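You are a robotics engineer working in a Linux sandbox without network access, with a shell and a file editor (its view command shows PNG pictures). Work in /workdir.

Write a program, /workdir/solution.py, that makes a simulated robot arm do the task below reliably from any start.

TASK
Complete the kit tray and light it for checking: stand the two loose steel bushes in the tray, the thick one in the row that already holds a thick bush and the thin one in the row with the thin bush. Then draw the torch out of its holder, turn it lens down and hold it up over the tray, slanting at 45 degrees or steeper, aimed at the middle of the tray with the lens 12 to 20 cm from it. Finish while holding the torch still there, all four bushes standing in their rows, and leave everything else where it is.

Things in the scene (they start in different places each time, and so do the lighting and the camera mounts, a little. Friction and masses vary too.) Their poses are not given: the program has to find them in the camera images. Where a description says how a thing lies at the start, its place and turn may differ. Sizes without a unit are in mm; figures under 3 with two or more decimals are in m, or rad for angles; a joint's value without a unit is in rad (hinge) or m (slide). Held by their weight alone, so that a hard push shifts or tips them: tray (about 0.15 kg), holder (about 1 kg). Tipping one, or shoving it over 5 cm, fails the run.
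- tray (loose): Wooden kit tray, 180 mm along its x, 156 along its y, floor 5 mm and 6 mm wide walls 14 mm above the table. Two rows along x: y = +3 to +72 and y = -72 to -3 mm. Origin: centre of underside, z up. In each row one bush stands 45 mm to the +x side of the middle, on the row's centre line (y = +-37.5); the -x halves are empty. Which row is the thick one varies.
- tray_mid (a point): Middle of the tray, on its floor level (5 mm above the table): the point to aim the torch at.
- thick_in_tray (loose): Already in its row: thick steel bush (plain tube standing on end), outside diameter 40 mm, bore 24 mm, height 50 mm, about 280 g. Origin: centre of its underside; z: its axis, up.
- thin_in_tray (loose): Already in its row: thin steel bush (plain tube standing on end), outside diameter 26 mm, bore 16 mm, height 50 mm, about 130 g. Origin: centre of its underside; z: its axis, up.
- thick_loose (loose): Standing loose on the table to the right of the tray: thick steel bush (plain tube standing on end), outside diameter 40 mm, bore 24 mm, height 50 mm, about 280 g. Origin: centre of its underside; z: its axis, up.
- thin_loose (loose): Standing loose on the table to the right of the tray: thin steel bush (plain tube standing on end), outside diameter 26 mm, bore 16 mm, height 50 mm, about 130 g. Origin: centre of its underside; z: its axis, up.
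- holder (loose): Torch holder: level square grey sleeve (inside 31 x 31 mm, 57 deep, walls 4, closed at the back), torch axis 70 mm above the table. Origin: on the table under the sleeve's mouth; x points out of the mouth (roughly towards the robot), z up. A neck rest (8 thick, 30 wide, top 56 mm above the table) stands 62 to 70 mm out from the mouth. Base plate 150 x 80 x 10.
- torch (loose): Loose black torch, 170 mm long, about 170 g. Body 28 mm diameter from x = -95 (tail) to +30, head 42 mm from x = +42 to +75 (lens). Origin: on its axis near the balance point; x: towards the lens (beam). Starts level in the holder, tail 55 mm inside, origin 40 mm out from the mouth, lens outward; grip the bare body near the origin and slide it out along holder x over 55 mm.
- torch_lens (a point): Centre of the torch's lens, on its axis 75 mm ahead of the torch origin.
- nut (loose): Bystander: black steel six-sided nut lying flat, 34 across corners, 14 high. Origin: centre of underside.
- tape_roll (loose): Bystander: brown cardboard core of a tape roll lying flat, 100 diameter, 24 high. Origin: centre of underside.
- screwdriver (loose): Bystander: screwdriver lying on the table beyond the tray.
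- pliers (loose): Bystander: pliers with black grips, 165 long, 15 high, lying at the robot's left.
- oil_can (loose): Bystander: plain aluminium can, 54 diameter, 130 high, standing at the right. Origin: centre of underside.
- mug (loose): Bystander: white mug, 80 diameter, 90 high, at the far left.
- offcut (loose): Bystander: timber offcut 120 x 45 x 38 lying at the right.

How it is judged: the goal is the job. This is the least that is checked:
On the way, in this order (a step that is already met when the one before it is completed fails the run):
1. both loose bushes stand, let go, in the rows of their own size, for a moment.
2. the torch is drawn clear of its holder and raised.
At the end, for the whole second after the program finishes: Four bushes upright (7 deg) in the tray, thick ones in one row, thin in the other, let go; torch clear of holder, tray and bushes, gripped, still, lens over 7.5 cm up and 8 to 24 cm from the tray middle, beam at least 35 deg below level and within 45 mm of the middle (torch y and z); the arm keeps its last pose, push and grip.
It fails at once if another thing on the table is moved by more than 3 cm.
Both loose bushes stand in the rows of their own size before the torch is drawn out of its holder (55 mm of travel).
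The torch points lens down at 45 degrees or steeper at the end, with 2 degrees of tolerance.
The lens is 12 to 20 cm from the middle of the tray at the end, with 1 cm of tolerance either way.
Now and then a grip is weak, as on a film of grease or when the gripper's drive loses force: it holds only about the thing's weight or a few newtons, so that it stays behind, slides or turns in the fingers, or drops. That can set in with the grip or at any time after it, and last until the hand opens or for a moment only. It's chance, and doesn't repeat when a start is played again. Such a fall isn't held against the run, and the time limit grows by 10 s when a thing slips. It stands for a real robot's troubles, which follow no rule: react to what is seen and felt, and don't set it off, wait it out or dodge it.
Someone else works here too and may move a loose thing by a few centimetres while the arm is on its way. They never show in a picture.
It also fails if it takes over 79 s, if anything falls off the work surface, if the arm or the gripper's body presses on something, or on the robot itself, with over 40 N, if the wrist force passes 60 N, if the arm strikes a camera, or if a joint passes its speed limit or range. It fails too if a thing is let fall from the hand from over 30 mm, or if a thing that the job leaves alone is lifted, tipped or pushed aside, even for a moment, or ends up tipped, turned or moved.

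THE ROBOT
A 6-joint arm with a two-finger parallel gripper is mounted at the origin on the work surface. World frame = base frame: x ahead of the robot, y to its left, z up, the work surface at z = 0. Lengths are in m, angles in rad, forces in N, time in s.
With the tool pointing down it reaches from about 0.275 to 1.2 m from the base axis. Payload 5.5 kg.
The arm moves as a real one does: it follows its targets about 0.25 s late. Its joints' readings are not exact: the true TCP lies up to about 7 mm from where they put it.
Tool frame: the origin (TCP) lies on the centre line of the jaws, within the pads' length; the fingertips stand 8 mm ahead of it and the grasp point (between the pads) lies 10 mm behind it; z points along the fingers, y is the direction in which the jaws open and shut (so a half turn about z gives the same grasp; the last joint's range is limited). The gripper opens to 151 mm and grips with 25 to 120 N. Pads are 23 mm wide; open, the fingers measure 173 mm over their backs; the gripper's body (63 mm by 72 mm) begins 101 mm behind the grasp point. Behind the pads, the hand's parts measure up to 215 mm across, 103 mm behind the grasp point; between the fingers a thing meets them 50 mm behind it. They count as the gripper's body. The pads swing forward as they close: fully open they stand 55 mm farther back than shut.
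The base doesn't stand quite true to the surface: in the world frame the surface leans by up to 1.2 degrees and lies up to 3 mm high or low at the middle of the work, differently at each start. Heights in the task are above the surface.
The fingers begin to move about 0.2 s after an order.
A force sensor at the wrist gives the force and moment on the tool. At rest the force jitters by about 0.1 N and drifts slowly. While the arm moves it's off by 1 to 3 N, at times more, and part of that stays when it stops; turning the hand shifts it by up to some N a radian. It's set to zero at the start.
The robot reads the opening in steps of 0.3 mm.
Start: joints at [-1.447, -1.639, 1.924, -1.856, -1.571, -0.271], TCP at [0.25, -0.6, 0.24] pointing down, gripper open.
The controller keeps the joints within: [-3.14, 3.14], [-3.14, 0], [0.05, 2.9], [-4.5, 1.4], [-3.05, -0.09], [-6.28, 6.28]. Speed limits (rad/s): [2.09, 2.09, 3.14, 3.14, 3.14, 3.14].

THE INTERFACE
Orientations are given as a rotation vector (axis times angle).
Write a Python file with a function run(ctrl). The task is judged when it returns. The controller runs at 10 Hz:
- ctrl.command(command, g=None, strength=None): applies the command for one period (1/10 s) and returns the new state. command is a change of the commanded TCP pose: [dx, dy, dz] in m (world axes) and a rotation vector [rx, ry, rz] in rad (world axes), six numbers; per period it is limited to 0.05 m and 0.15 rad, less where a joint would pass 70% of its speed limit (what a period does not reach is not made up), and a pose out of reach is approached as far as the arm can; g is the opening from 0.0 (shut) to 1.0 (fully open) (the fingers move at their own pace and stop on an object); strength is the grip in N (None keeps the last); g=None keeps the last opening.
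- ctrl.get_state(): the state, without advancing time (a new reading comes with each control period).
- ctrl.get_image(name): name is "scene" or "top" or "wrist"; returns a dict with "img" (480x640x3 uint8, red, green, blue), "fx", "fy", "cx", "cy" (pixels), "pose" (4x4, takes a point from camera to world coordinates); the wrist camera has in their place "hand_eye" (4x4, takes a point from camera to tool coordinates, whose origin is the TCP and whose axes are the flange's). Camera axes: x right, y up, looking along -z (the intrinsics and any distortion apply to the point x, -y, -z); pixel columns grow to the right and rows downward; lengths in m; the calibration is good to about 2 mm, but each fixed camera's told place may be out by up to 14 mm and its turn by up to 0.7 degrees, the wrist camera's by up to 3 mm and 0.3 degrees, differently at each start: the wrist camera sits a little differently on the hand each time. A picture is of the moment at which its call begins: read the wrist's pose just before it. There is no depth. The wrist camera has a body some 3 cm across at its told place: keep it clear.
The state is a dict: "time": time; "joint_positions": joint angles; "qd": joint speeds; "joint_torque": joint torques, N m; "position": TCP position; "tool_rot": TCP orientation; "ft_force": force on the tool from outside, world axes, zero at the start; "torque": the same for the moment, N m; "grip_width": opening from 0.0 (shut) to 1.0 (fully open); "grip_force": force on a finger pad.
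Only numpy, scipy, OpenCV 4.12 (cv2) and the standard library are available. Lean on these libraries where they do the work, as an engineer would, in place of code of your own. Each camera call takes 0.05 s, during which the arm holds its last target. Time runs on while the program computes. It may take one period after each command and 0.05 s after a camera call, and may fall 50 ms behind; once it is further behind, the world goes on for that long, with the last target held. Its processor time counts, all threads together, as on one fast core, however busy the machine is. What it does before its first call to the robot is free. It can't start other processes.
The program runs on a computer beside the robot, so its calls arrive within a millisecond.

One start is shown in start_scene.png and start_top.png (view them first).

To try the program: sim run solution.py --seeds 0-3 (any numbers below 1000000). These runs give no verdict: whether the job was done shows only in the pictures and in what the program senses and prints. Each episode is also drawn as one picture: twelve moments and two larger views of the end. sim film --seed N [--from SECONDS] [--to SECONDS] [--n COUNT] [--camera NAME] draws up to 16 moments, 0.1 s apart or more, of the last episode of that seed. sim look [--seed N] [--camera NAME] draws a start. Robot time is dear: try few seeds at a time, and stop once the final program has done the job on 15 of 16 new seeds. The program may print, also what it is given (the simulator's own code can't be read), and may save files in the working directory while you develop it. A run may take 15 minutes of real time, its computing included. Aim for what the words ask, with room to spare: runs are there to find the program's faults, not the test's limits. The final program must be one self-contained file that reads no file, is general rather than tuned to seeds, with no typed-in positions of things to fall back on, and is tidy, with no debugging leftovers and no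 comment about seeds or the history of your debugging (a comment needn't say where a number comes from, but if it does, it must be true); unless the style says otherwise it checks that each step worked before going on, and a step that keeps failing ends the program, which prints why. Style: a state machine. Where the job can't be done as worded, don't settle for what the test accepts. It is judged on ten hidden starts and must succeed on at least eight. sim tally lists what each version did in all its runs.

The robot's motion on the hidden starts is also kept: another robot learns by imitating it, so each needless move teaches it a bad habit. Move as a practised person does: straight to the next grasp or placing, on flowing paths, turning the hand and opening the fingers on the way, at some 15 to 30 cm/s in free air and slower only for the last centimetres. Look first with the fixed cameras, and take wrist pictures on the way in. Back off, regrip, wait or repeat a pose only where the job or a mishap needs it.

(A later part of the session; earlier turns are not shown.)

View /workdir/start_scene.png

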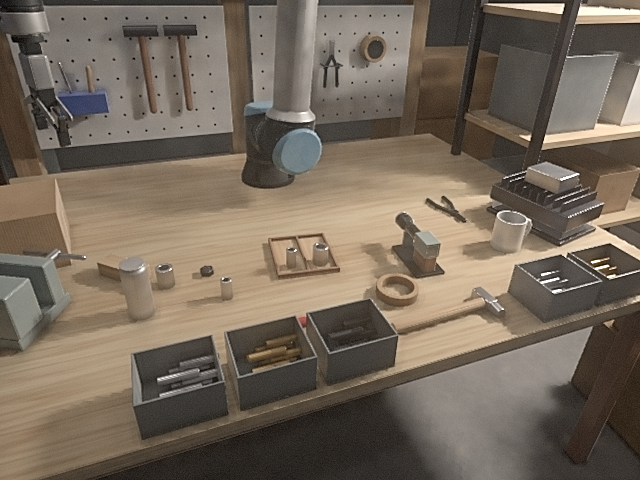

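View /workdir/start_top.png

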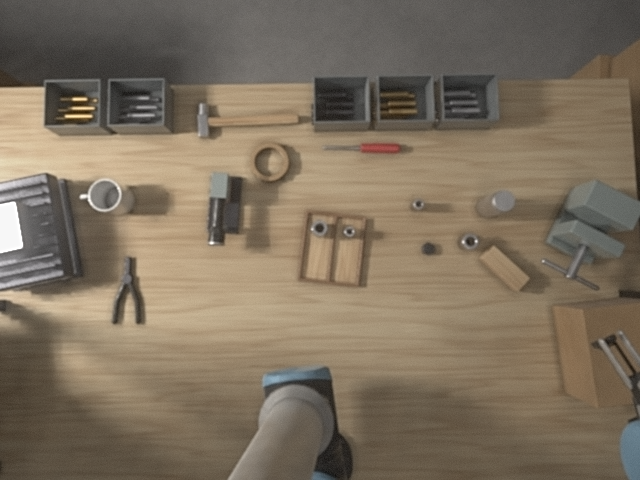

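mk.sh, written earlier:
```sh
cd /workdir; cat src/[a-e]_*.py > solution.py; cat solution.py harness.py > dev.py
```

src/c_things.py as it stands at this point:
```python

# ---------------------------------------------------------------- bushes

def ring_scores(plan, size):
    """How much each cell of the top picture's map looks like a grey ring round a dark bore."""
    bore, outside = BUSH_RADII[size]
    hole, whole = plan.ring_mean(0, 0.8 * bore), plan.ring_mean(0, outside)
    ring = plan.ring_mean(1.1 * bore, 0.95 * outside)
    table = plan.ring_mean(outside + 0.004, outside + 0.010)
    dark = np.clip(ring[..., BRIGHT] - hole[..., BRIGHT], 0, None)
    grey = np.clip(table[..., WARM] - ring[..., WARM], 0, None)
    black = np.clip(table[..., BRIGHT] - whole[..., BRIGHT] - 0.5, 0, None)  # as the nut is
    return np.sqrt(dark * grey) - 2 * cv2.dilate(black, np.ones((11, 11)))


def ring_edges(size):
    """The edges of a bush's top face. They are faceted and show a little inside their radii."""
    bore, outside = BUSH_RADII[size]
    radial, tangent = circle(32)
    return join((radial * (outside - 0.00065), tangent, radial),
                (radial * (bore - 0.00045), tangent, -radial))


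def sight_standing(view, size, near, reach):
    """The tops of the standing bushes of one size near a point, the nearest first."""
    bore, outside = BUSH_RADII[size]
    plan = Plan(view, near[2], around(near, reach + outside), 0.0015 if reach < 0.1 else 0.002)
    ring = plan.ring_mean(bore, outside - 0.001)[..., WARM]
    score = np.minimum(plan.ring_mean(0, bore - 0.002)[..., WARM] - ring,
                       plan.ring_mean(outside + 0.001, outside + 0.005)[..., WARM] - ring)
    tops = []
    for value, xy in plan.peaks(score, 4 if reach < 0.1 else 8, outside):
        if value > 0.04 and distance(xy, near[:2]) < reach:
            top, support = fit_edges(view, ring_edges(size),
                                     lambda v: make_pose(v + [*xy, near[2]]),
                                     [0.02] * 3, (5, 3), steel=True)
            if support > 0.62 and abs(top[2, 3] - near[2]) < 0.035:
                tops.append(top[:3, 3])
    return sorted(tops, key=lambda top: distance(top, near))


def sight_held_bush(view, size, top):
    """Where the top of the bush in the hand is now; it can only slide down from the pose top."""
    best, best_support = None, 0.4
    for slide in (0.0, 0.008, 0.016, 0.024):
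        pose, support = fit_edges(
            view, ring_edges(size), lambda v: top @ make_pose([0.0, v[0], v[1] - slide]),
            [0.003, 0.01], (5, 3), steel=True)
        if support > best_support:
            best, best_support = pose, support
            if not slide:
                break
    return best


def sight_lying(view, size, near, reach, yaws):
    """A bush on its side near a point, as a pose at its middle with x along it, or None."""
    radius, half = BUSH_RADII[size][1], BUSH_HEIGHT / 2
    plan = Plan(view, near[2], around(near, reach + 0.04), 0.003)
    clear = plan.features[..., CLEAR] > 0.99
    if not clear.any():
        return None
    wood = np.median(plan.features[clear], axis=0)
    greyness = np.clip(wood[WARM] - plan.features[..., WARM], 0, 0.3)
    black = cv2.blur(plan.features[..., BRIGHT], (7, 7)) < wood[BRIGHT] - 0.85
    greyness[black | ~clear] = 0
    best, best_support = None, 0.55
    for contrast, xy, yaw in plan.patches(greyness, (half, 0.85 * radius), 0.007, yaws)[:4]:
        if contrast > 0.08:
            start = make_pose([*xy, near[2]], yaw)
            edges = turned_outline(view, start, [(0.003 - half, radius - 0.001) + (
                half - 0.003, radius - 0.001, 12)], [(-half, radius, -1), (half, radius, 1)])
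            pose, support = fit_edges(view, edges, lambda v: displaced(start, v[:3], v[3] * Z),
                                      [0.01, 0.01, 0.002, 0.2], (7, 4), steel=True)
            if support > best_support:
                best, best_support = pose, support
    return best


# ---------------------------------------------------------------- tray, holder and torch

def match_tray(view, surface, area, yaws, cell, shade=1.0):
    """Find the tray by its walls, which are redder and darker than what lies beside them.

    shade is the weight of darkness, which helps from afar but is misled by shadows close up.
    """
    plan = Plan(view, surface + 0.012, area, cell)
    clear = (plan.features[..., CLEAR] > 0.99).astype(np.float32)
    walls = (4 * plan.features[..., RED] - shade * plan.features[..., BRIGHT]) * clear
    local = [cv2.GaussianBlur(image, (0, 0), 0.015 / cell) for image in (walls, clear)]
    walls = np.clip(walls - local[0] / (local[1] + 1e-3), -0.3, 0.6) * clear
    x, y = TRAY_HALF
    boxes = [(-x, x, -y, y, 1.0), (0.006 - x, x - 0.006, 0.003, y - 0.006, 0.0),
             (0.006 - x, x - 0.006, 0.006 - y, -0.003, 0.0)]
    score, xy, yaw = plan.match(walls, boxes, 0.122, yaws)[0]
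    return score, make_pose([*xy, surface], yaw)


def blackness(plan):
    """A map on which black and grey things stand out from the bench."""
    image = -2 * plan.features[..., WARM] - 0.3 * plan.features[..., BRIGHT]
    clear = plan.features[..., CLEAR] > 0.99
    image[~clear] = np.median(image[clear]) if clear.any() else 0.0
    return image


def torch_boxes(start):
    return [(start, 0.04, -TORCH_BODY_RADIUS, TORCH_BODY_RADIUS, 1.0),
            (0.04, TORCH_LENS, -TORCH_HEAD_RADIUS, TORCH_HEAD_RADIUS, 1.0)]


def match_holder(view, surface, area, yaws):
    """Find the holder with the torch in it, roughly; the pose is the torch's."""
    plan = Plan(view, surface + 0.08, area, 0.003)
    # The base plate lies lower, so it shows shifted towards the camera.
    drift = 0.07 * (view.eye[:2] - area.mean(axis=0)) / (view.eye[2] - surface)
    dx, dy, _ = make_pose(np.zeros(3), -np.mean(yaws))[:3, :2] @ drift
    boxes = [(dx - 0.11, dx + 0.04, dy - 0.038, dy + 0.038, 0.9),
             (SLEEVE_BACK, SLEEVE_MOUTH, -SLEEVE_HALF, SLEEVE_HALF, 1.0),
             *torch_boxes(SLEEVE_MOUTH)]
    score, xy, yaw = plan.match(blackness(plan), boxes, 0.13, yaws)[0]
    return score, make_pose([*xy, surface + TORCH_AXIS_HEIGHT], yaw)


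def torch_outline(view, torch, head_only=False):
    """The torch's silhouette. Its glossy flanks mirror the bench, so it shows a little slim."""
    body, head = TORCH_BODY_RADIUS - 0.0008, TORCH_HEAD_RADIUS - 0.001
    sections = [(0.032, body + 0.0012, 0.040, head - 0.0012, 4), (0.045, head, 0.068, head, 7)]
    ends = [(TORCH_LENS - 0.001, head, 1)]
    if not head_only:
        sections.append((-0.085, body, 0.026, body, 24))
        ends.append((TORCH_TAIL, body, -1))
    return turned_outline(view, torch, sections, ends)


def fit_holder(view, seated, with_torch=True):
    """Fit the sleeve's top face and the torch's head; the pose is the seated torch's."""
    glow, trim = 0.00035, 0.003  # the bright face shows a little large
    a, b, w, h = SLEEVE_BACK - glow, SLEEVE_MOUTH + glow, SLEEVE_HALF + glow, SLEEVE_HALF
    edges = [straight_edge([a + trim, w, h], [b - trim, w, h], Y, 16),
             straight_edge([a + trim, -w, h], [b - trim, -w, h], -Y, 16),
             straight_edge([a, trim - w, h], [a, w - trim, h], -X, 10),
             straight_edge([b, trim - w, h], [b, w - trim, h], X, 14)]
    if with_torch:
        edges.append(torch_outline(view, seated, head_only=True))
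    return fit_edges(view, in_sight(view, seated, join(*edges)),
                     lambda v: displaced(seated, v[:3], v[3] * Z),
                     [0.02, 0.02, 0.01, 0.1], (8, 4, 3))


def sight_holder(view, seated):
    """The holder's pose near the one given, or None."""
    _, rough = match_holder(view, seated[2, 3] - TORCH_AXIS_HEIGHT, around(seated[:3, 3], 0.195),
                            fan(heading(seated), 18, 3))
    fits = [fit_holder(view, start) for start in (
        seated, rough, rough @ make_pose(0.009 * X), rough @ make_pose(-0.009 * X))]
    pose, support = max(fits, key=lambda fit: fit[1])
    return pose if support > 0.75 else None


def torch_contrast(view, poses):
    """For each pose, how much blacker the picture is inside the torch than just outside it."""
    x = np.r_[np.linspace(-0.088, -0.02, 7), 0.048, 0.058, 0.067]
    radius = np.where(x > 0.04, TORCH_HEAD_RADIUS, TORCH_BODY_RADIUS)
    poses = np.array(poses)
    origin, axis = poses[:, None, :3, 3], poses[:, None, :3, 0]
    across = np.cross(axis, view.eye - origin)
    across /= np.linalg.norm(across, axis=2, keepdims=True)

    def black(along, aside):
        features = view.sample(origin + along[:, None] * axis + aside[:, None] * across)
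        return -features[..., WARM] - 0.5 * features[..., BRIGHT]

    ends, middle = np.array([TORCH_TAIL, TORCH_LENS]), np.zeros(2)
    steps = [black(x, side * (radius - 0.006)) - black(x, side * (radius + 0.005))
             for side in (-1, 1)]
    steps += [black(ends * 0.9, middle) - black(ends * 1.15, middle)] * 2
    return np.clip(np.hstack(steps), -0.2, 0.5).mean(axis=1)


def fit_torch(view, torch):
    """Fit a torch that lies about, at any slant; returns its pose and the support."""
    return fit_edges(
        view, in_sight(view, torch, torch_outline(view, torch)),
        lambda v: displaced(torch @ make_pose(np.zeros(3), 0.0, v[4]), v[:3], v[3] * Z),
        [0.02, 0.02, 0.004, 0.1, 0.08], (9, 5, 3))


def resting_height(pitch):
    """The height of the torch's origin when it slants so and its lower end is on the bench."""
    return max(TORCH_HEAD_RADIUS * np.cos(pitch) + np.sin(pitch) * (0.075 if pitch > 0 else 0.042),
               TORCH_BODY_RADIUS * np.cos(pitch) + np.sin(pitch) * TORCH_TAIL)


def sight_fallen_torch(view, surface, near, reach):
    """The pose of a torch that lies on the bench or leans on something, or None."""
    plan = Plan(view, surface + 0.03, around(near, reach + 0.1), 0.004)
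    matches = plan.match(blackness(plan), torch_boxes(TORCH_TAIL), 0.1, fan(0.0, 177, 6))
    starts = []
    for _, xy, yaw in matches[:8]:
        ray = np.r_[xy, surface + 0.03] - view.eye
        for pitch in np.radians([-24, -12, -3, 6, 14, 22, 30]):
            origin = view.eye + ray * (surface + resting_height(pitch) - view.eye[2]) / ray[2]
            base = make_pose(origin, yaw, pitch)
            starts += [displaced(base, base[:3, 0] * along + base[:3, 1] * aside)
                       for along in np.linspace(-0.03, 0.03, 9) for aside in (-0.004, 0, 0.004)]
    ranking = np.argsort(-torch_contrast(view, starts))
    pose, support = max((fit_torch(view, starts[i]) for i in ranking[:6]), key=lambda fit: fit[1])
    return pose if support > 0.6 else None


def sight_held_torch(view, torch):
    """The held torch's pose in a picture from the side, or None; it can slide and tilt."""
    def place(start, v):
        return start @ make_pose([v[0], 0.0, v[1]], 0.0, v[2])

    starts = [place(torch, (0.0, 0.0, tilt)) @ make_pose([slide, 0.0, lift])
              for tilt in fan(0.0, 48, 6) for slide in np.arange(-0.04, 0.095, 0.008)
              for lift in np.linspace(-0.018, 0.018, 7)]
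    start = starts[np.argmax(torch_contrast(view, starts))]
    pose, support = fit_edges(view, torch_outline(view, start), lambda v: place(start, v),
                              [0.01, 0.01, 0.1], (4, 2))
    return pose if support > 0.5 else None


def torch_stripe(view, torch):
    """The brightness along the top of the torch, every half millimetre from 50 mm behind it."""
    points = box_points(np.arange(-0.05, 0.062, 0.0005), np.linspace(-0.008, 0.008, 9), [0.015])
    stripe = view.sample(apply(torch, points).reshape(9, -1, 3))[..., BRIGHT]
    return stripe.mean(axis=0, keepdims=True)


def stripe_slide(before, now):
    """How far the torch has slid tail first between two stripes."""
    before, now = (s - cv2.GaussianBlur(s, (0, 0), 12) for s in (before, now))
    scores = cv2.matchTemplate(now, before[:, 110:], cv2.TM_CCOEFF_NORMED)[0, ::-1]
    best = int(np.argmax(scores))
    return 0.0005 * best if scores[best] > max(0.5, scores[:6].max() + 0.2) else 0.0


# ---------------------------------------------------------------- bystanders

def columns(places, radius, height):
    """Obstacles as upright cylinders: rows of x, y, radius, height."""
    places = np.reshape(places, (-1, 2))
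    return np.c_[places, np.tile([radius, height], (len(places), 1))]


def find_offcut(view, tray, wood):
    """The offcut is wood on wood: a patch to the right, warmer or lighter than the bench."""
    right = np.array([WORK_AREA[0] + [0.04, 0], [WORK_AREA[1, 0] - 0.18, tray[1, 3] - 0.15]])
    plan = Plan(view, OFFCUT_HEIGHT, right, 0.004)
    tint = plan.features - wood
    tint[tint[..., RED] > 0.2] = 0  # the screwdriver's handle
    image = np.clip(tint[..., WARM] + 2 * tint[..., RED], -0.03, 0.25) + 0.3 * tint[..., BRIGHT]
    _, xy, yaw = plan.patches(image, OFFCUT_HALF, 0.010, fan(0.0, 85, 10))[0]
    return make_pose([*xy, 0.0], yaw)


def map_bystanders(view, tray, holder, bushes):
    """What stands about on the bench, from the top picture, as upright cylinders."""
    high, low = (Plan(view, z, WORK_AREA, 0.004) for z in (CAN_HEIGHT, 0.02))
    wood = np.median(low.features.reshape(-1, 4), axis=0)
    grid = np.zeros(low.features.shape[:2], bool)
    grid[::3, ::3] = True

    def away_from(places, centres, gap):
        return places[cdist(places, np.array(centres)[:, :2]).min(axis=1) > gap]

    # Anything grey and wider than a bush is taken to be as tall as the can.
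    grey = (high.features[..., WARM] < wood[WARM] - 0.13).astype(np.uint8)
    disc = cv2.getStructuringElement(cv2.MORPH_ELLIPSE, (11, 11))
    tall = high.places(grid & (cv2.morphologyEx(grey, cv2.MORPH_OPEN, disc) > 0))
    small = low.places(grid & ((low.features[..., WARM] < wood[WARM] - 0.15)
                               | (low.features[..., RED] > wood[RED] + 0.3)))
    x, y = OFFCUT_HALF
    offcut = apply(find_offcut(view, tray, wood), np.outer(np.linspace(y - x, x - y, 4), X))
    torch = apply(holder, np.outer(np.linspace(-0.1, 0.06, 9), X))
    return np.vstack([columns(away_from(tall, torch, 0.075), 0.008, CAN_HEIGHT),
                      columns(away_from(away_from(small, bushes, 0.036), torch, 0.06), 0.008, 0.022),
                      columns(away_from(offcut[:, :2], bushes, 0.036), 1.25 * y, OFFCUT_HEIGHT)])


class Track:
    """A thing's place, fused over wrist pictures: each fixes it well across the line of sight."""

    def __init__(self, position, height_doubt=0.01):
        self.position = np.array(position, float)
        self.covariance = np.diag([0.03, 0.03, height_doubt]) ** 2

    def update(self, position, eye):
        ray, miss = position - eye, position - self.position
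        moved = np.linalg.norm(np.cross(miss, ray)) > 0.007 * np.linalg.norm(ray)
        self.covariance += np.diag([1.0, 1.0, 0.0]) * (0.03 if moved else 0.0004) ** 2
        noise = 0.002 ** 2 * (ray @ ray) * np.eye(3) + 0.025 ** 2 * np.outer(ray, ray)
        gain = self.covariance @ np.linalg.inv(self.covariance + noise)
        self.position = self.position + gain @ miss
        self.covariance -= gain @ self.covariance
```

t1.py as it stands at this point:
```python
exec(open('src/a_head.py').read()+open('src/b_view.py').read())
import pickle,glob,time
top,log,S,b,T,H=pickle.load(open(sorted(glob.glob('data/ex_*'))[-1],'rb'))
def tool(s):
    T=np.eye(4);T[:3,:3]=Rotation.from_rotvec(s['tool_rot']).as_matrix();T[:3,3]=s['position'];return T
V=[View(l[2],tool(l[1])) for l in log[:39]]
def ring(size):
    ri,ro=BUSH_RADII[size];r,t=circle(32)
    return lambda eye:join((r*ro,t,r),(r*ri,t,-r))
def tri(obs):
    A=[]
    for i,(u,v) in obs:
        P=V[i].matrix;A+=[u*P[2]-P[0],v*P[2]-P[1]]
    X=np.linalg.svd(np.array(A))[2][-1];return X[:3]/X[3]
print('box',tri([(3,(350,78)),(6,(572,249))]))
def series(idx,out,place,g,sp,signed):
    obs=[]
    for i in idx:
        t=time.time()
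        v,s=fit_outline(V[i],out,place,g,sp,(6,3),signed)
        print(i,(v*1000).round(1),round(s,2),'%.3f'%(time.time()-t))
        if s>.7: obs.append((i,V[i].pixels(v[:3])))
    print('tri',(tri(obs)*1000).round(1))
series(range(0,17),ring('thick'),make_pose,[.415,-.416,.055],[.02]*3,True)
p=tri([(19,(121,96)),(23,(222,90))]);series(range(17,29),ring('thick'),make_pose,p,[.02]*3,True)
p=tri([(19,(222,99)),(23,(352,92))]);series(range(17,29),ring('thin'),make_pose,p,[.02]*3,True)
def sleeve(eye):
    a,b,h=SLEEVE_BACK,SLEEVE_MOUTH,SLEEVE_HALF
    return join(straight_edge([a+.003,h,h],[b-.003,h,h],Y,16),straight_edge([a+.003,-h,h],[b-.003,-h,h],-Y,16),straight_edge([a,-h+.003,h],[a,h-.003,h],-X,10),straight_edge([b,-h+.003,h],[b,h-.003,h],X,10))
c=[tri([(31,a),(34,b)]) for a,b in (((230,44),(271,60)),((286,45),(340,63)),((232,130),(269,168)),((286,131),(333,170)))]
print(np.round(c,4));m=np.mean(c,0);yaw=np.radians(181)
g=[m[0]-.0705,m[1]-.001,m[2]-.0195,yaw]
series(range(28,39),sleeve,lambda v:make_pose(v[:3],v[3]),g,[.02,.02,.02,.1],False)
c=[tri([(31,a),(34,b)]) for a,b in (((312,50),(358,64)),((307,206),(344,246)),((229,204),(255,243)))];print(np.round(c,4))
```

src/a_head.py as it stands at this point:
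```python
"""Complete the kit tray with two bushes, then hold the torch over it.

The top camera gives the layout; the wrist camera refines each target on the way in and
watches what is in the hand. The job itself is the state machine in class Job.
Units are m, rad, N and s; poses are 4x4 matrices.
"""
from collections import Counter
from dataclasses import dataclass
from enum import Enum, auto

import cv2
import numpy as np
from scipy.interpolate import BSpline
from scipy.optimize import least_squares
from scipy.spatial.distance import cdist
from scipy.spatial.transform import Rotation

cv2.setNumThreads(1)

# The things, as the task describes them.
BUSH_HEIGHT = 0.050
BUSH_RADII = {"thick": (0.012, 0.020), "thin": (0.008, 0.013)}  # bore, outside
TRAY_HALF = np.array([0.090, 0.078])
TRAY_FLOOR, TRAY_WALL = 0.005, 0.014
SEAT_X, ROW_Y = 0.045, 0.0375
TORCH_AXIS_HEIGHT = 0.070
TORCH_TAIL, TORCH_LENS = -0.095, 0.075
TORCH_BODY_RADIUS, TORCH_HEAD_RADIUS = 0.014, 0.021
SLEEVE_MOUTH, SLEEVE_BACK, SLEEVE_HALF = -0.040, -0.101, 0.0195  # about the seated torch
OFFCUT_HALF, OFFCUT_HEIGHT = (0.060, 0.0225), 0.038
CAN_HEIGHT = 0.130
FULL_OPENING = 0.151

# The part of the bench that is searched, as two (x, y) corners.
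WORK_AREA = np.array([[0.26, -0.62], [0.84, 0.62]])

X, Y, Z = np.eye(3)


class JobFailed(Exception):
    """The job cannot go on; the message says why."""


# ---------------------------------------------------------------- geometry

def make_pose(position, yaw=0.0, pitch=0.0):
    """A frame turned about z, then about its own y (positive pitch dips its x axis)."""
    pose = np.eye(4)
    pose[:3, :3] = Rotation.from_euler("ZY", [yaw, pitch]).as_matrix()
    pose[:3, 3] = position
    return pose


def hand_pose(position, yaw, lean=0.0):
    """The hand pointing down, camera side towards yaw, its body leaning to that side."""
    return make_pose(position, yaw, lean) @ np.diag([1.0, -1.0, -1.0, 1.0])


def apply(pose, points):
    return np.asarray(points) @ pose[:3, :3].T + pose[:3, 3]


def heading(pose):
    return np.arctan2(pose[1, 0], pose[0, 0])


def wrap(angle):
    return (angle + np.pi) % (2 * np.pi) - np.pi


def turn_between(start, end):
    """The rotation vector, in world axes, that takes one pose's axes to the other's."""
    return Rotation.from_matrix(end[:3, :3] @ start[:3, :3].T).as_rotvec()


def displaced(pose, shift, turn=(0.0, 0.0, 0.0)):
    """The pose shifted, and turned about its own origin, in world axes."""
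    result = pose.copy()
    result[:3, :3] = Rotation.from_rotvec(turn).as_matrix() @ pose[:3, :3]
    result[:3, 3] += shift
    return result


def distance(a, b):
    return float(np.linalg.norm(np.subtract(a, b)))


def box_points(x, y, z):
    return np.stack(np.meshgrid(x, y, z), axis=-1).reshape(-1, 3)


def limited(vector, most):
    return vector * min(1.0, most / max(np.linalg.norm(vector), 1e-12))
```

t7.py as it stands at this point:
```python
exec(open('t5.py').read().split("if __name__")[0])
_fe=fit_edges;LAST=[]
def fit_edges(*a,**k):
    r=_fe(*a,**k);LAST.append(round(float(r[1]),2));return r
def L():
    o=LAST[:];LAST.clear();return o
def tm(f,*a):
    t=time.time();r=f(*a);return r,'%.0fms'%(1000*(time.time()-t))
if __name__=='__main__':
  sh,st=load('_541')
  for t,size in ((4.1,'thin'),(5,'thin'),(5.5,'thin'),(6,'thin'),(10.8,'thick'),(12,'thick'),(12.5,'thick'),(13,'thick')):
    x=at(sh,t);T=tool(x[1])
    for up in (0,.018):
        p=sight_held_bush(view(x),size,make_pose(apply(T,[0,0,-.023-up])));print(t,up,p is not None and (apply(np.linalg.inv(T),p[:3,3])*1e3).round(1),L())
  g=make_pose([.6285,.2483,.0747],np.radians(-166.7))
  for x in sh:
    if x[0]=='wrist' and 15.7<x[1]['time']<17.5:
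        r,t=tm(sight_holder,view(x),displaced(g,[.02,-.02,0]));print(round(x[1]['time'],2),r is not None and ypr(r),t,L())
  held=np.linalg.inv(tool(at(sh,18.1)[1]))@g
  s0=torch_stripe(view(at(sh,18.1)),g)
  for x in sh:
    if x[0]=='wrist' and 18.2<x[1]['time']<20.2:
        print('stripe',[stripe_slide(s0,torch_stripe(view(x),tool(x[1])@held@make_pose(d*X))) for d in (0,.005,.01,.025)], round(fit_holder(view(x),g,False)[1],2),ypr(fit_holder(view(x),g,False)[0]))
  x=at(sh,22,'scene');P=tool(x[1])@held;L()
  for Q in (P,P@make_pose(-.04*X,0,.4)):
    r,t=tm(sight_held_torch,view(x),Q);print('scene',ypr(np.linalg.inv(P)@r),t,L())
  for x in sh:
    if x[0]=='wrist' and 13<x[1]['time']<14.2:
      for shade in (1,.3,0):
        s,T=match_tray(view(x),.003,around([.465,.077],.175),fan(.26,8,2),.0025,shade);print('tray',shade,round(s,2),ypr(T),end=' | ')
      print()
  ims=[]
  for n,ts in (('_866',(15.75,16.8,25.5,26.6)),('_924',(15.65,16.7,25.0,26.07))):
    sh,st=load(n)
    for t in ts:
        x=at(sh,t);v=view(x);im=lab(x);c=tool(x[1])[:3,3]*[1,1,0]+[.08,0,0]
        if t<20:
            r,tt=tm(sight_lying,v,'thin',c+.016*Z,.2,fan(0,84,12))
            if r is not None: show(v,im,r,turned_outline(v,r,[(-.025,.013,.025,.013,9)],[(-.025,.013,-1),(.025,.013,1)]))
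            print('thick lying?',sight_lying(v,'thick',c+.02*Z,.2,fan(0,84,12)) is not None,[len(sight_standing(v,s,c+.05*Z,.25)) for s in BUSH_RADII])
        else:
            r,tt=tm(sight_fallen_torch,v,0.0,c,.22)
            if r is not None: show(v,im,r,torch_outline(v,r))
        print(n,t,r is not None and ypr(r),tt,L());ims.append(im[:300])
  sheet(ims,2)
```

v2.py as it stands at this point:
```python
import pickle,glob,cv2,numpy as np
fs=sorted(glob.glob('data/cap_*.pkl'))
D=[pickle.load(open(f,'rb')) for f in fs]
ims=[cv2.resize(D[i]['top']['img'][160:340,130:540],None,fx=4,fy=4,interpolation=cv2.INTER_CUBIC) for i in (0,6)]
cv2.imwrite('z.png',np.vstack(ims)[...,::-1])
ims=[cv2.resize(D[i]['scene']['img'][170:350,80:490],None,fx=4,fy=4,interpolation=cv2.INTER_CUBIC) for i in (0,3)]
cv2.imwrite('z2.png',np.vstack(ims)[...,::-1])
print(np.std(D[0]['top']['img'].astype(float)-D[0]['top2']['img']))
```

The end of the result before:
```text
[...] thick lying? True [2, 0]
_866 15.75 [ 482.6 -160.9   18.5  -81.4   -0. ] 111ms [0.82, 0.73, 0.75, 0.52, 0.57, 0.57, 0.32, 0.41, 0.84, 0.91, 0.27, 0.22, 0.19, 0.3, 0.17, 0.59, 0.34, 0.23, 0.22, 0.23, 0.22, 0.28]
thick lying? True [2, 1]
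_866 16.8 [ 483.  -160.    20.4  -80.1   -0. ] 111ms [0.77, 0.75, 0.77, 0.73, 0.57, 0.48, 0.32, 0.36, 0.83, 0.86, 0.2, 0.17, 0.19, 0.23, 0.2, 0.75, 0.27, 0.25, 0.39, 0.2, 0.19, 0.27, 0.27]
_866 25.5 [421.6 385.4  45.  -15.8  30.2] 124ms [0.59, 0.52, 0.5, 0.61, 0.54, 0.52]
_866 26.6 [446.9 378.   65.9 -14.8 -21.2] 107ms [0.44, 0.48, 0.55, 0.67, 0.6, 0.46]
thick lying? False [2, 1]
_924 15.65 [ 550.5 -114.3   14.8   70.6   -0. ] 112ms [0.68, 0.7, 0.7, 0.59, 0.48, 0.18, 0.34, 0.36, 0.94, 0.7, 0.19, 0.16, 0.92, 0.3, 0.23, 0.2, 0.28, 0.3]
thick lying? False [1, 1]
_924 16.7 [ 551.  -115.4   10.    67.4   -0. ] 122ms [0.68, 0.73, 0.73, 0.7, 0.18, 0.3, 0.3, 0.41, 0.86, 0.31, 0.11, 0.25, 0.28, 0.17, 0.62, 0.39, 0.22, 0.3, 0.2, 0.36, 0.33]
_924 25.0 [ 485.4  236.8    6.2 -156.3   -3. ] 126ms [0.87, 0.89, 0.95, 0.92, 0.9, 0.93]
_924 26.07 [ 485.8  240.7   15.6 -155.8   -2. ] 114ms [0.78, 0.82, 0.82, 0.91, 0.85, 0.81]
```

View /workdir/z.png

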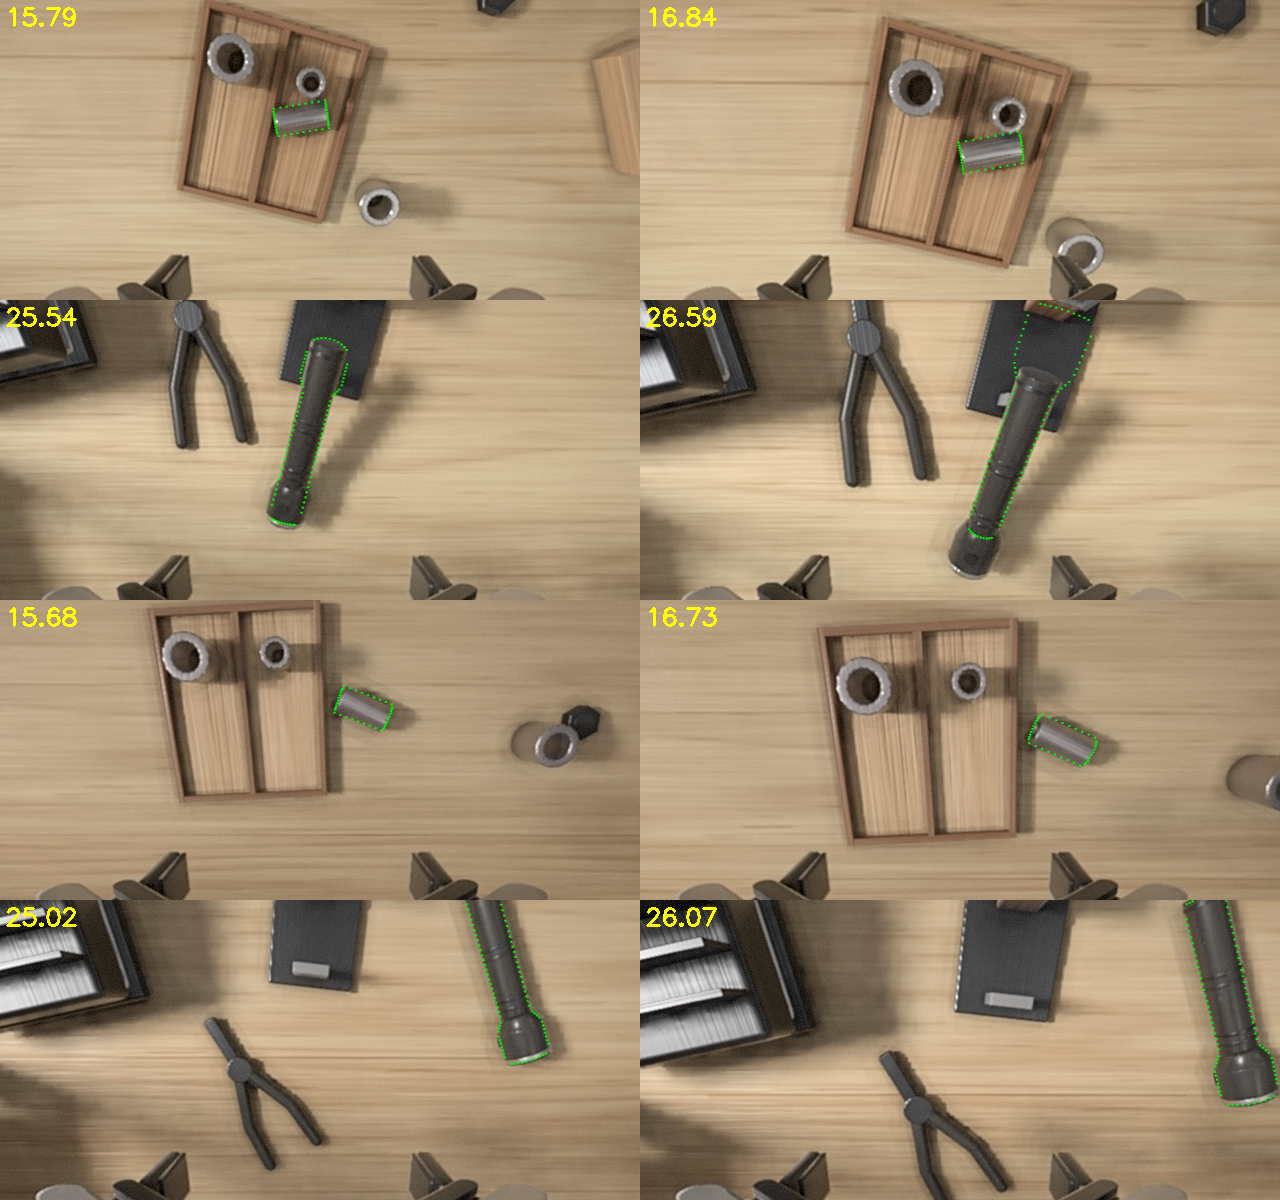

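```bash
cd /workdir; python3 - <<'E'
s=open('src/c_things.py').read()
a=s.index("def blackness("); b=s.index("def torch_boxes(")
s=s[:a]+'''def blackness(plan):
    """A map that is 1 on black and grey things, 0 on the bench and between where unseen."""
    clear = plan.features[..., CLEAR] > 0.99
    warm = plan.features[..., WARM]
    wood = np.percentile(warm[clear], 70) if clear.any() else 0.0
    return np.where(clear, np.clip((wood - warm - 0.05) / 0.2, 0, 1), 0.35).astype(np.float32)


'''+s[b:]
a=s.index("    plan = Plan(view, surface + 0.08, area"); b=s.index("             (SLEEVE_BACK, SLEEVE_MOUTH, -SLEEVE_HALF")
s=s[:a]+'''    plan = Plan(view, surface + 0.075, area, 0.003)
    # The base plate lies lower, so it shows smaller and shifted towards the camera.
    shrink = 0.065 / (view.eye[2] - surface - 0.01)
    nadir = make_pose(np.zeros(3), -np.mean(yaws))[:2, :2] @ (view.eye[:2] - area.mean(axis=0))
    plate = (1 - shrink) * np.array([-0.11, 0.04, -0.04, 0.04]) + shrink * np.repeat(nadir, 2)
    boxes = [(*plate, 1.0),
'''+s[b:]
s=s.replace("x = np.r_[np.linspace(-0.088, -0.02, 7), 0.048, 0.058, 0.067]","x = np.r_[np.linspace(-0.088, -0.02, 6), 0.02, 0.047, 0.054, 0.061, 0.068]")
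s=s.replace("side * (radius - 0.006)","side * (radius - 0.004)").replace("side * (radius + 0.005)","side * (radius + 0.003)")
a=s.index("    starts = []\n    for _, xy"); b=s.index("    return pose if support > 0.6 else None")
s=s[:a]+'''    fits = []
    for (_, xy, yaw), flip in product(matches[:5], (0.0, np.pi)):
        ray, starts = np.r_[xy, surface + 0.03] - view.eye, []
        for pitch in np.radians([-24, -12, -3, 6, 14, 22, 30]):
            origin = view.eye + ray * (surface + resting_height(pitch) - view.eye[2]) / ray[2]
            shifts = box_points(np.arange(-0.06, 0.061, 0.005), np.linspace(-0.006, 0.006, 5), [0])
            base = make_pose(origin, yaw + flip, pitch)
            starts.append(np.tile(base, (len(shifts), 1, 1)))
            starts[-1][:, :3, 3] = apply(make_pose(origin, yaw + flip), shifts)
        starts = np.concatenate(starts)
        fits.append(fit_torch(view, starts[np.argmax(torch_contrast(view, starts))]))
    pose, support = max(fits, key=lambda fit: fit[1])
'''+s[b:]
s=s.replace("support > 0.62 and","support > 0.55 and")
open('src/c_things.py','w').write(s)
s=open('src/a_head.py').read()
s=s.replace("from enum import Enum, auto\n","from enum import Enum, auto\nfrom itertools import product\n")
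open('src/a_head.py','w').write(s)
E
sh mk.sh; python3 t7.py | grep -v "^tray\|stripe\|0.018\|thick ly"; cat > t8.py <<'E'
exec(open('t7.py').read().split("\nif __name__")[0])
top,log,S,b,T,H=pickle.load(open(sorted(glob.glob('data/ex_*'))[-1],'rb'))
g=make_pose([.594,.2966,.079],np.pi)
for i in range(28,36):
  for off in ([.02,-.02,0],[-.03,.02,.006]):
    v=view(log[i]);r=sight_holder(v,displaced(g,off,.08*Z));print(i,r is not None and ypr(r),L(),ypr(match_holder(v,.008,around(g[:3,3]+off,.195),fan(np.pi,18,3))[1]))
for f in sorted(glob.glob('data/cap_*.pkl')):
    d=pickle.load(open(f,'rb'));v=View(d['top'],d['top']['pose'])
    s,h=match_holder(v,0,np.array([[.26,0],[.88,.66]]),fan(np.pi,48,4));print(round(s,2),ypr(h))
E
python3 t8.py
```

View /workdir/z.png

```text
4.1 0 [  0.5  -1.6 -24.3] [0.73]
5 0 [  0.5  -1.6 -23.6] [0.72]
5.5 0 [  0.5  -1.6 -23. ] [0.7]
6 0 [  0.5  -1.6 -23.4] [0.77]
10.8 0 [  0.4  -1.5 -22.9] [0.7]
12 0 [  0.4  -1.5 -21.4] [0.53]
12.5 0 [  0.5  -1.9 -21.8] [0.55]
13 0 [  0.4  -1.7 -21.7] [0.56]
15.85 False 22ms [0.0, 0.0, 0.45, 0.0]
16.1 [ 634.4  249.5   64.4 -168.6   -0. ] 41ms [0.5, 0.59, 0.78, 0.81]
16.35 [ 631.3  250.    63.  -166.8   -0. ] 40ms [0.34, 0.57, 0.52, 0.81]
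16.6 [ 628.7  248.4   72.7 -166.8   -0. ] 37ms [0.15, 0.92, 0.65, 0.67]
16.85 False 45ms [0.13, 0.64, 0.64, 0.18]
17.1 False 36ms [0.0, 0.64, 0.45, 0.25]
17.35 False 41ms [0.23, 0.64, 0.43, 0.25]
scene [ 7.8 -0.  -6.8  0.  -0.3] 52ms [0.81]
scene [ 7.8  0.  -6.8 -0.  -0.3] 53ms [0.81]
_866 15.75 [ 482.6 -160.9   18.5  -81.4   -0. ] 102ms [0.82, 0.73, 0.75, 0.52, 0.57, 0.57, 0.32, 0.41, 0.84, 0.91, 0.27, 0.22, 0.19, 0.3, 0.17, 0.59, 0.34, 0.23, 0.22, 0.23, 0.22, 0.28]
_866 16.8 [ 483.  -160.    20.4  -80.1   -0. ] 97ms [0.77, 0.75, 0.77, 0.73, 0.57, 0.48, 0.32, 0.36, 0.83, 0.86, 0.2, 0.17, 0.19, 0.23, 0.2, 0.75, 0.27, 0.25, 0.39, 0.2, 0.19, 0.27, 0.27]
_866 25.5 [392.1 393.6  47.3 164.6  27.6] 151ms [0.81, 0.49, 0.66, 0.8, 0.51, 0.59, 0.69, 0.57, 0.63, 0.53]
_866 26.6 [394.5 393.2  52.  163.8  16. ] 144ms [0.61, 0.81, 0.49, 0.77, 0.37, 0.76, 0.33, 0.46, 0.6, 0.79]
_924 15.65 [ 550.5 -114.3   14.8   70.6   -0. ] 92ms [0.68, 0.7, 0.7, 0.59, 0.48, 0.18, 0.34, 0.36, 0.94, 0.7, 0.19, 0.16, 0.92, 0.3, 0.23, 0.2, 0.28, 0.3]
_924 16.7 [ 551.  -115.4   10.    67.4   -0. ] 95ms [0.68, 0.73, 0.73, 0.7, 0.18, 0.3, 0.3, 0.41, 0.86, 0.31, 0.11, 0.25, 0.28, 0.17, 0.62, 0.39, 0.22, 0.3, 0.2, 0.36, 0.33]
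_924 25.0 [542.5 263.4   6.2  27.5  -5.8] 153ms [0.8, 0.67, 0.84, 0.73, 0.92, 0.89, 0.87, 0.76, 0.83, 0.88]
_924 26.07 [543.1 268.3  16.4  25.7  -0.7] 149ms [0.91, 0.82, 0.84, 0.81, 0.88, 0.87, 0.82, 0.91, 0.8, 0.86]
28 [594.1 294.2  79.1 177.1  -0. ] [0.31, 0.78, 0.68, 0.72] [596.  294.6  78.  177.   -0. ]
28 [ 599.8  295.1   82.  -179.9   -0. ] [0.0, 0.76, 0.36, 0.88] [591.  298.6  78.  177.   -0. ]
29 [594.3 296.7  79.4 179.9  -0. ] [0.31, 0.97, 0.81, 0.6] [593.  294.6  78.  177.   -0. ]
29 [594.3 296.6  79.6 179.9  -0. ] [0.27, 0.94, 0.56, 0.74] [ 588.   298.6   78.  -177.    -0. ]
30 [594.  296.2  80.7 179.8  -0. ] [0.22, 0.99, 0.86, 0.49] [596.  294.6  78.  180.   -0. ]
30 [594.  296.4  80.2 179.8  -0. ] [0.32, 0.99, 0.87, 0.68] [ 591.   298.6   78.  -177.    -0. ]
31 [594.1 296.   83.4 179.8  -0. ] [0.27, 0.82, 0.82, 0.54] [599.  294.6  78.  180.   -0. ]
31 [594.  296.   83.5 179.8  -0. ] [0.32, 0.82, 0.52, 0.83] [591.  298.6  78.  180.   -0. ]
32 [594.  296.3  83.3 179.9  -0. ] [0.26, 1.0, 1.0, 0.75] [596.  294.6  78.  180.   -0. ]
32 [594.  296.5  83.2 179.7  -0. ] [0.23, 1.0, 0.62, 1.0] [588.  298.6  78.  180.   -0. ]
33 [594.2 296.4  81.8 179.7  -0. ] [0.27, 1.0, 1.0, 0.61] [599.  291.6  78.  180.   -0. ]
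33 False [0.21, 0.64, 0.39, 0.64] [588.  298.6  78.  180.   -0. ]
34 [594.4 296.6  82.  179.6  -0. ] [0.27, 1.0, 1.0, 0.48] [599.  291.6  78.  180.   -0. ]
34 False [0.14, 0.38, 0.39, 0.64] [588.  301.6  78.  180.   -0. ]
35 [594.5 296.3  81.5 179.7  -0. ] [0.27, 1.0, 1.0, 0.54] [599.  291.6  78.  180.   -0. ]
35 False [0.12, 0.57, 0.41, 0.66] [588.  301.6  78.  180.   -0. ]
0.92 [557. 312.  70. 164.  -0.]
0.93 [ 614.  270.   70. -168.   -0.]
0.83 [524. 414.  70. 176.  -0.]
0.94 [ 536.  258.   70. -160.   -0.]
0.79 [500. 372.  70. 168.  -0.]
0.78 [ 584.  318.   70. -176.   -0.]
0.83 [581. 318.  70. 160.  -0.]
0.96 [ 497.  255.   70. -164.   -0.]
0.72 [ 587.  294.   70. -176.   -0.]
0.71 [560. 348.  70. 164.  -0.]
0.95 [ 509.  264.   70. -168.   -0.]
0.75 [560. 300.  70. 156.  -0.]
```

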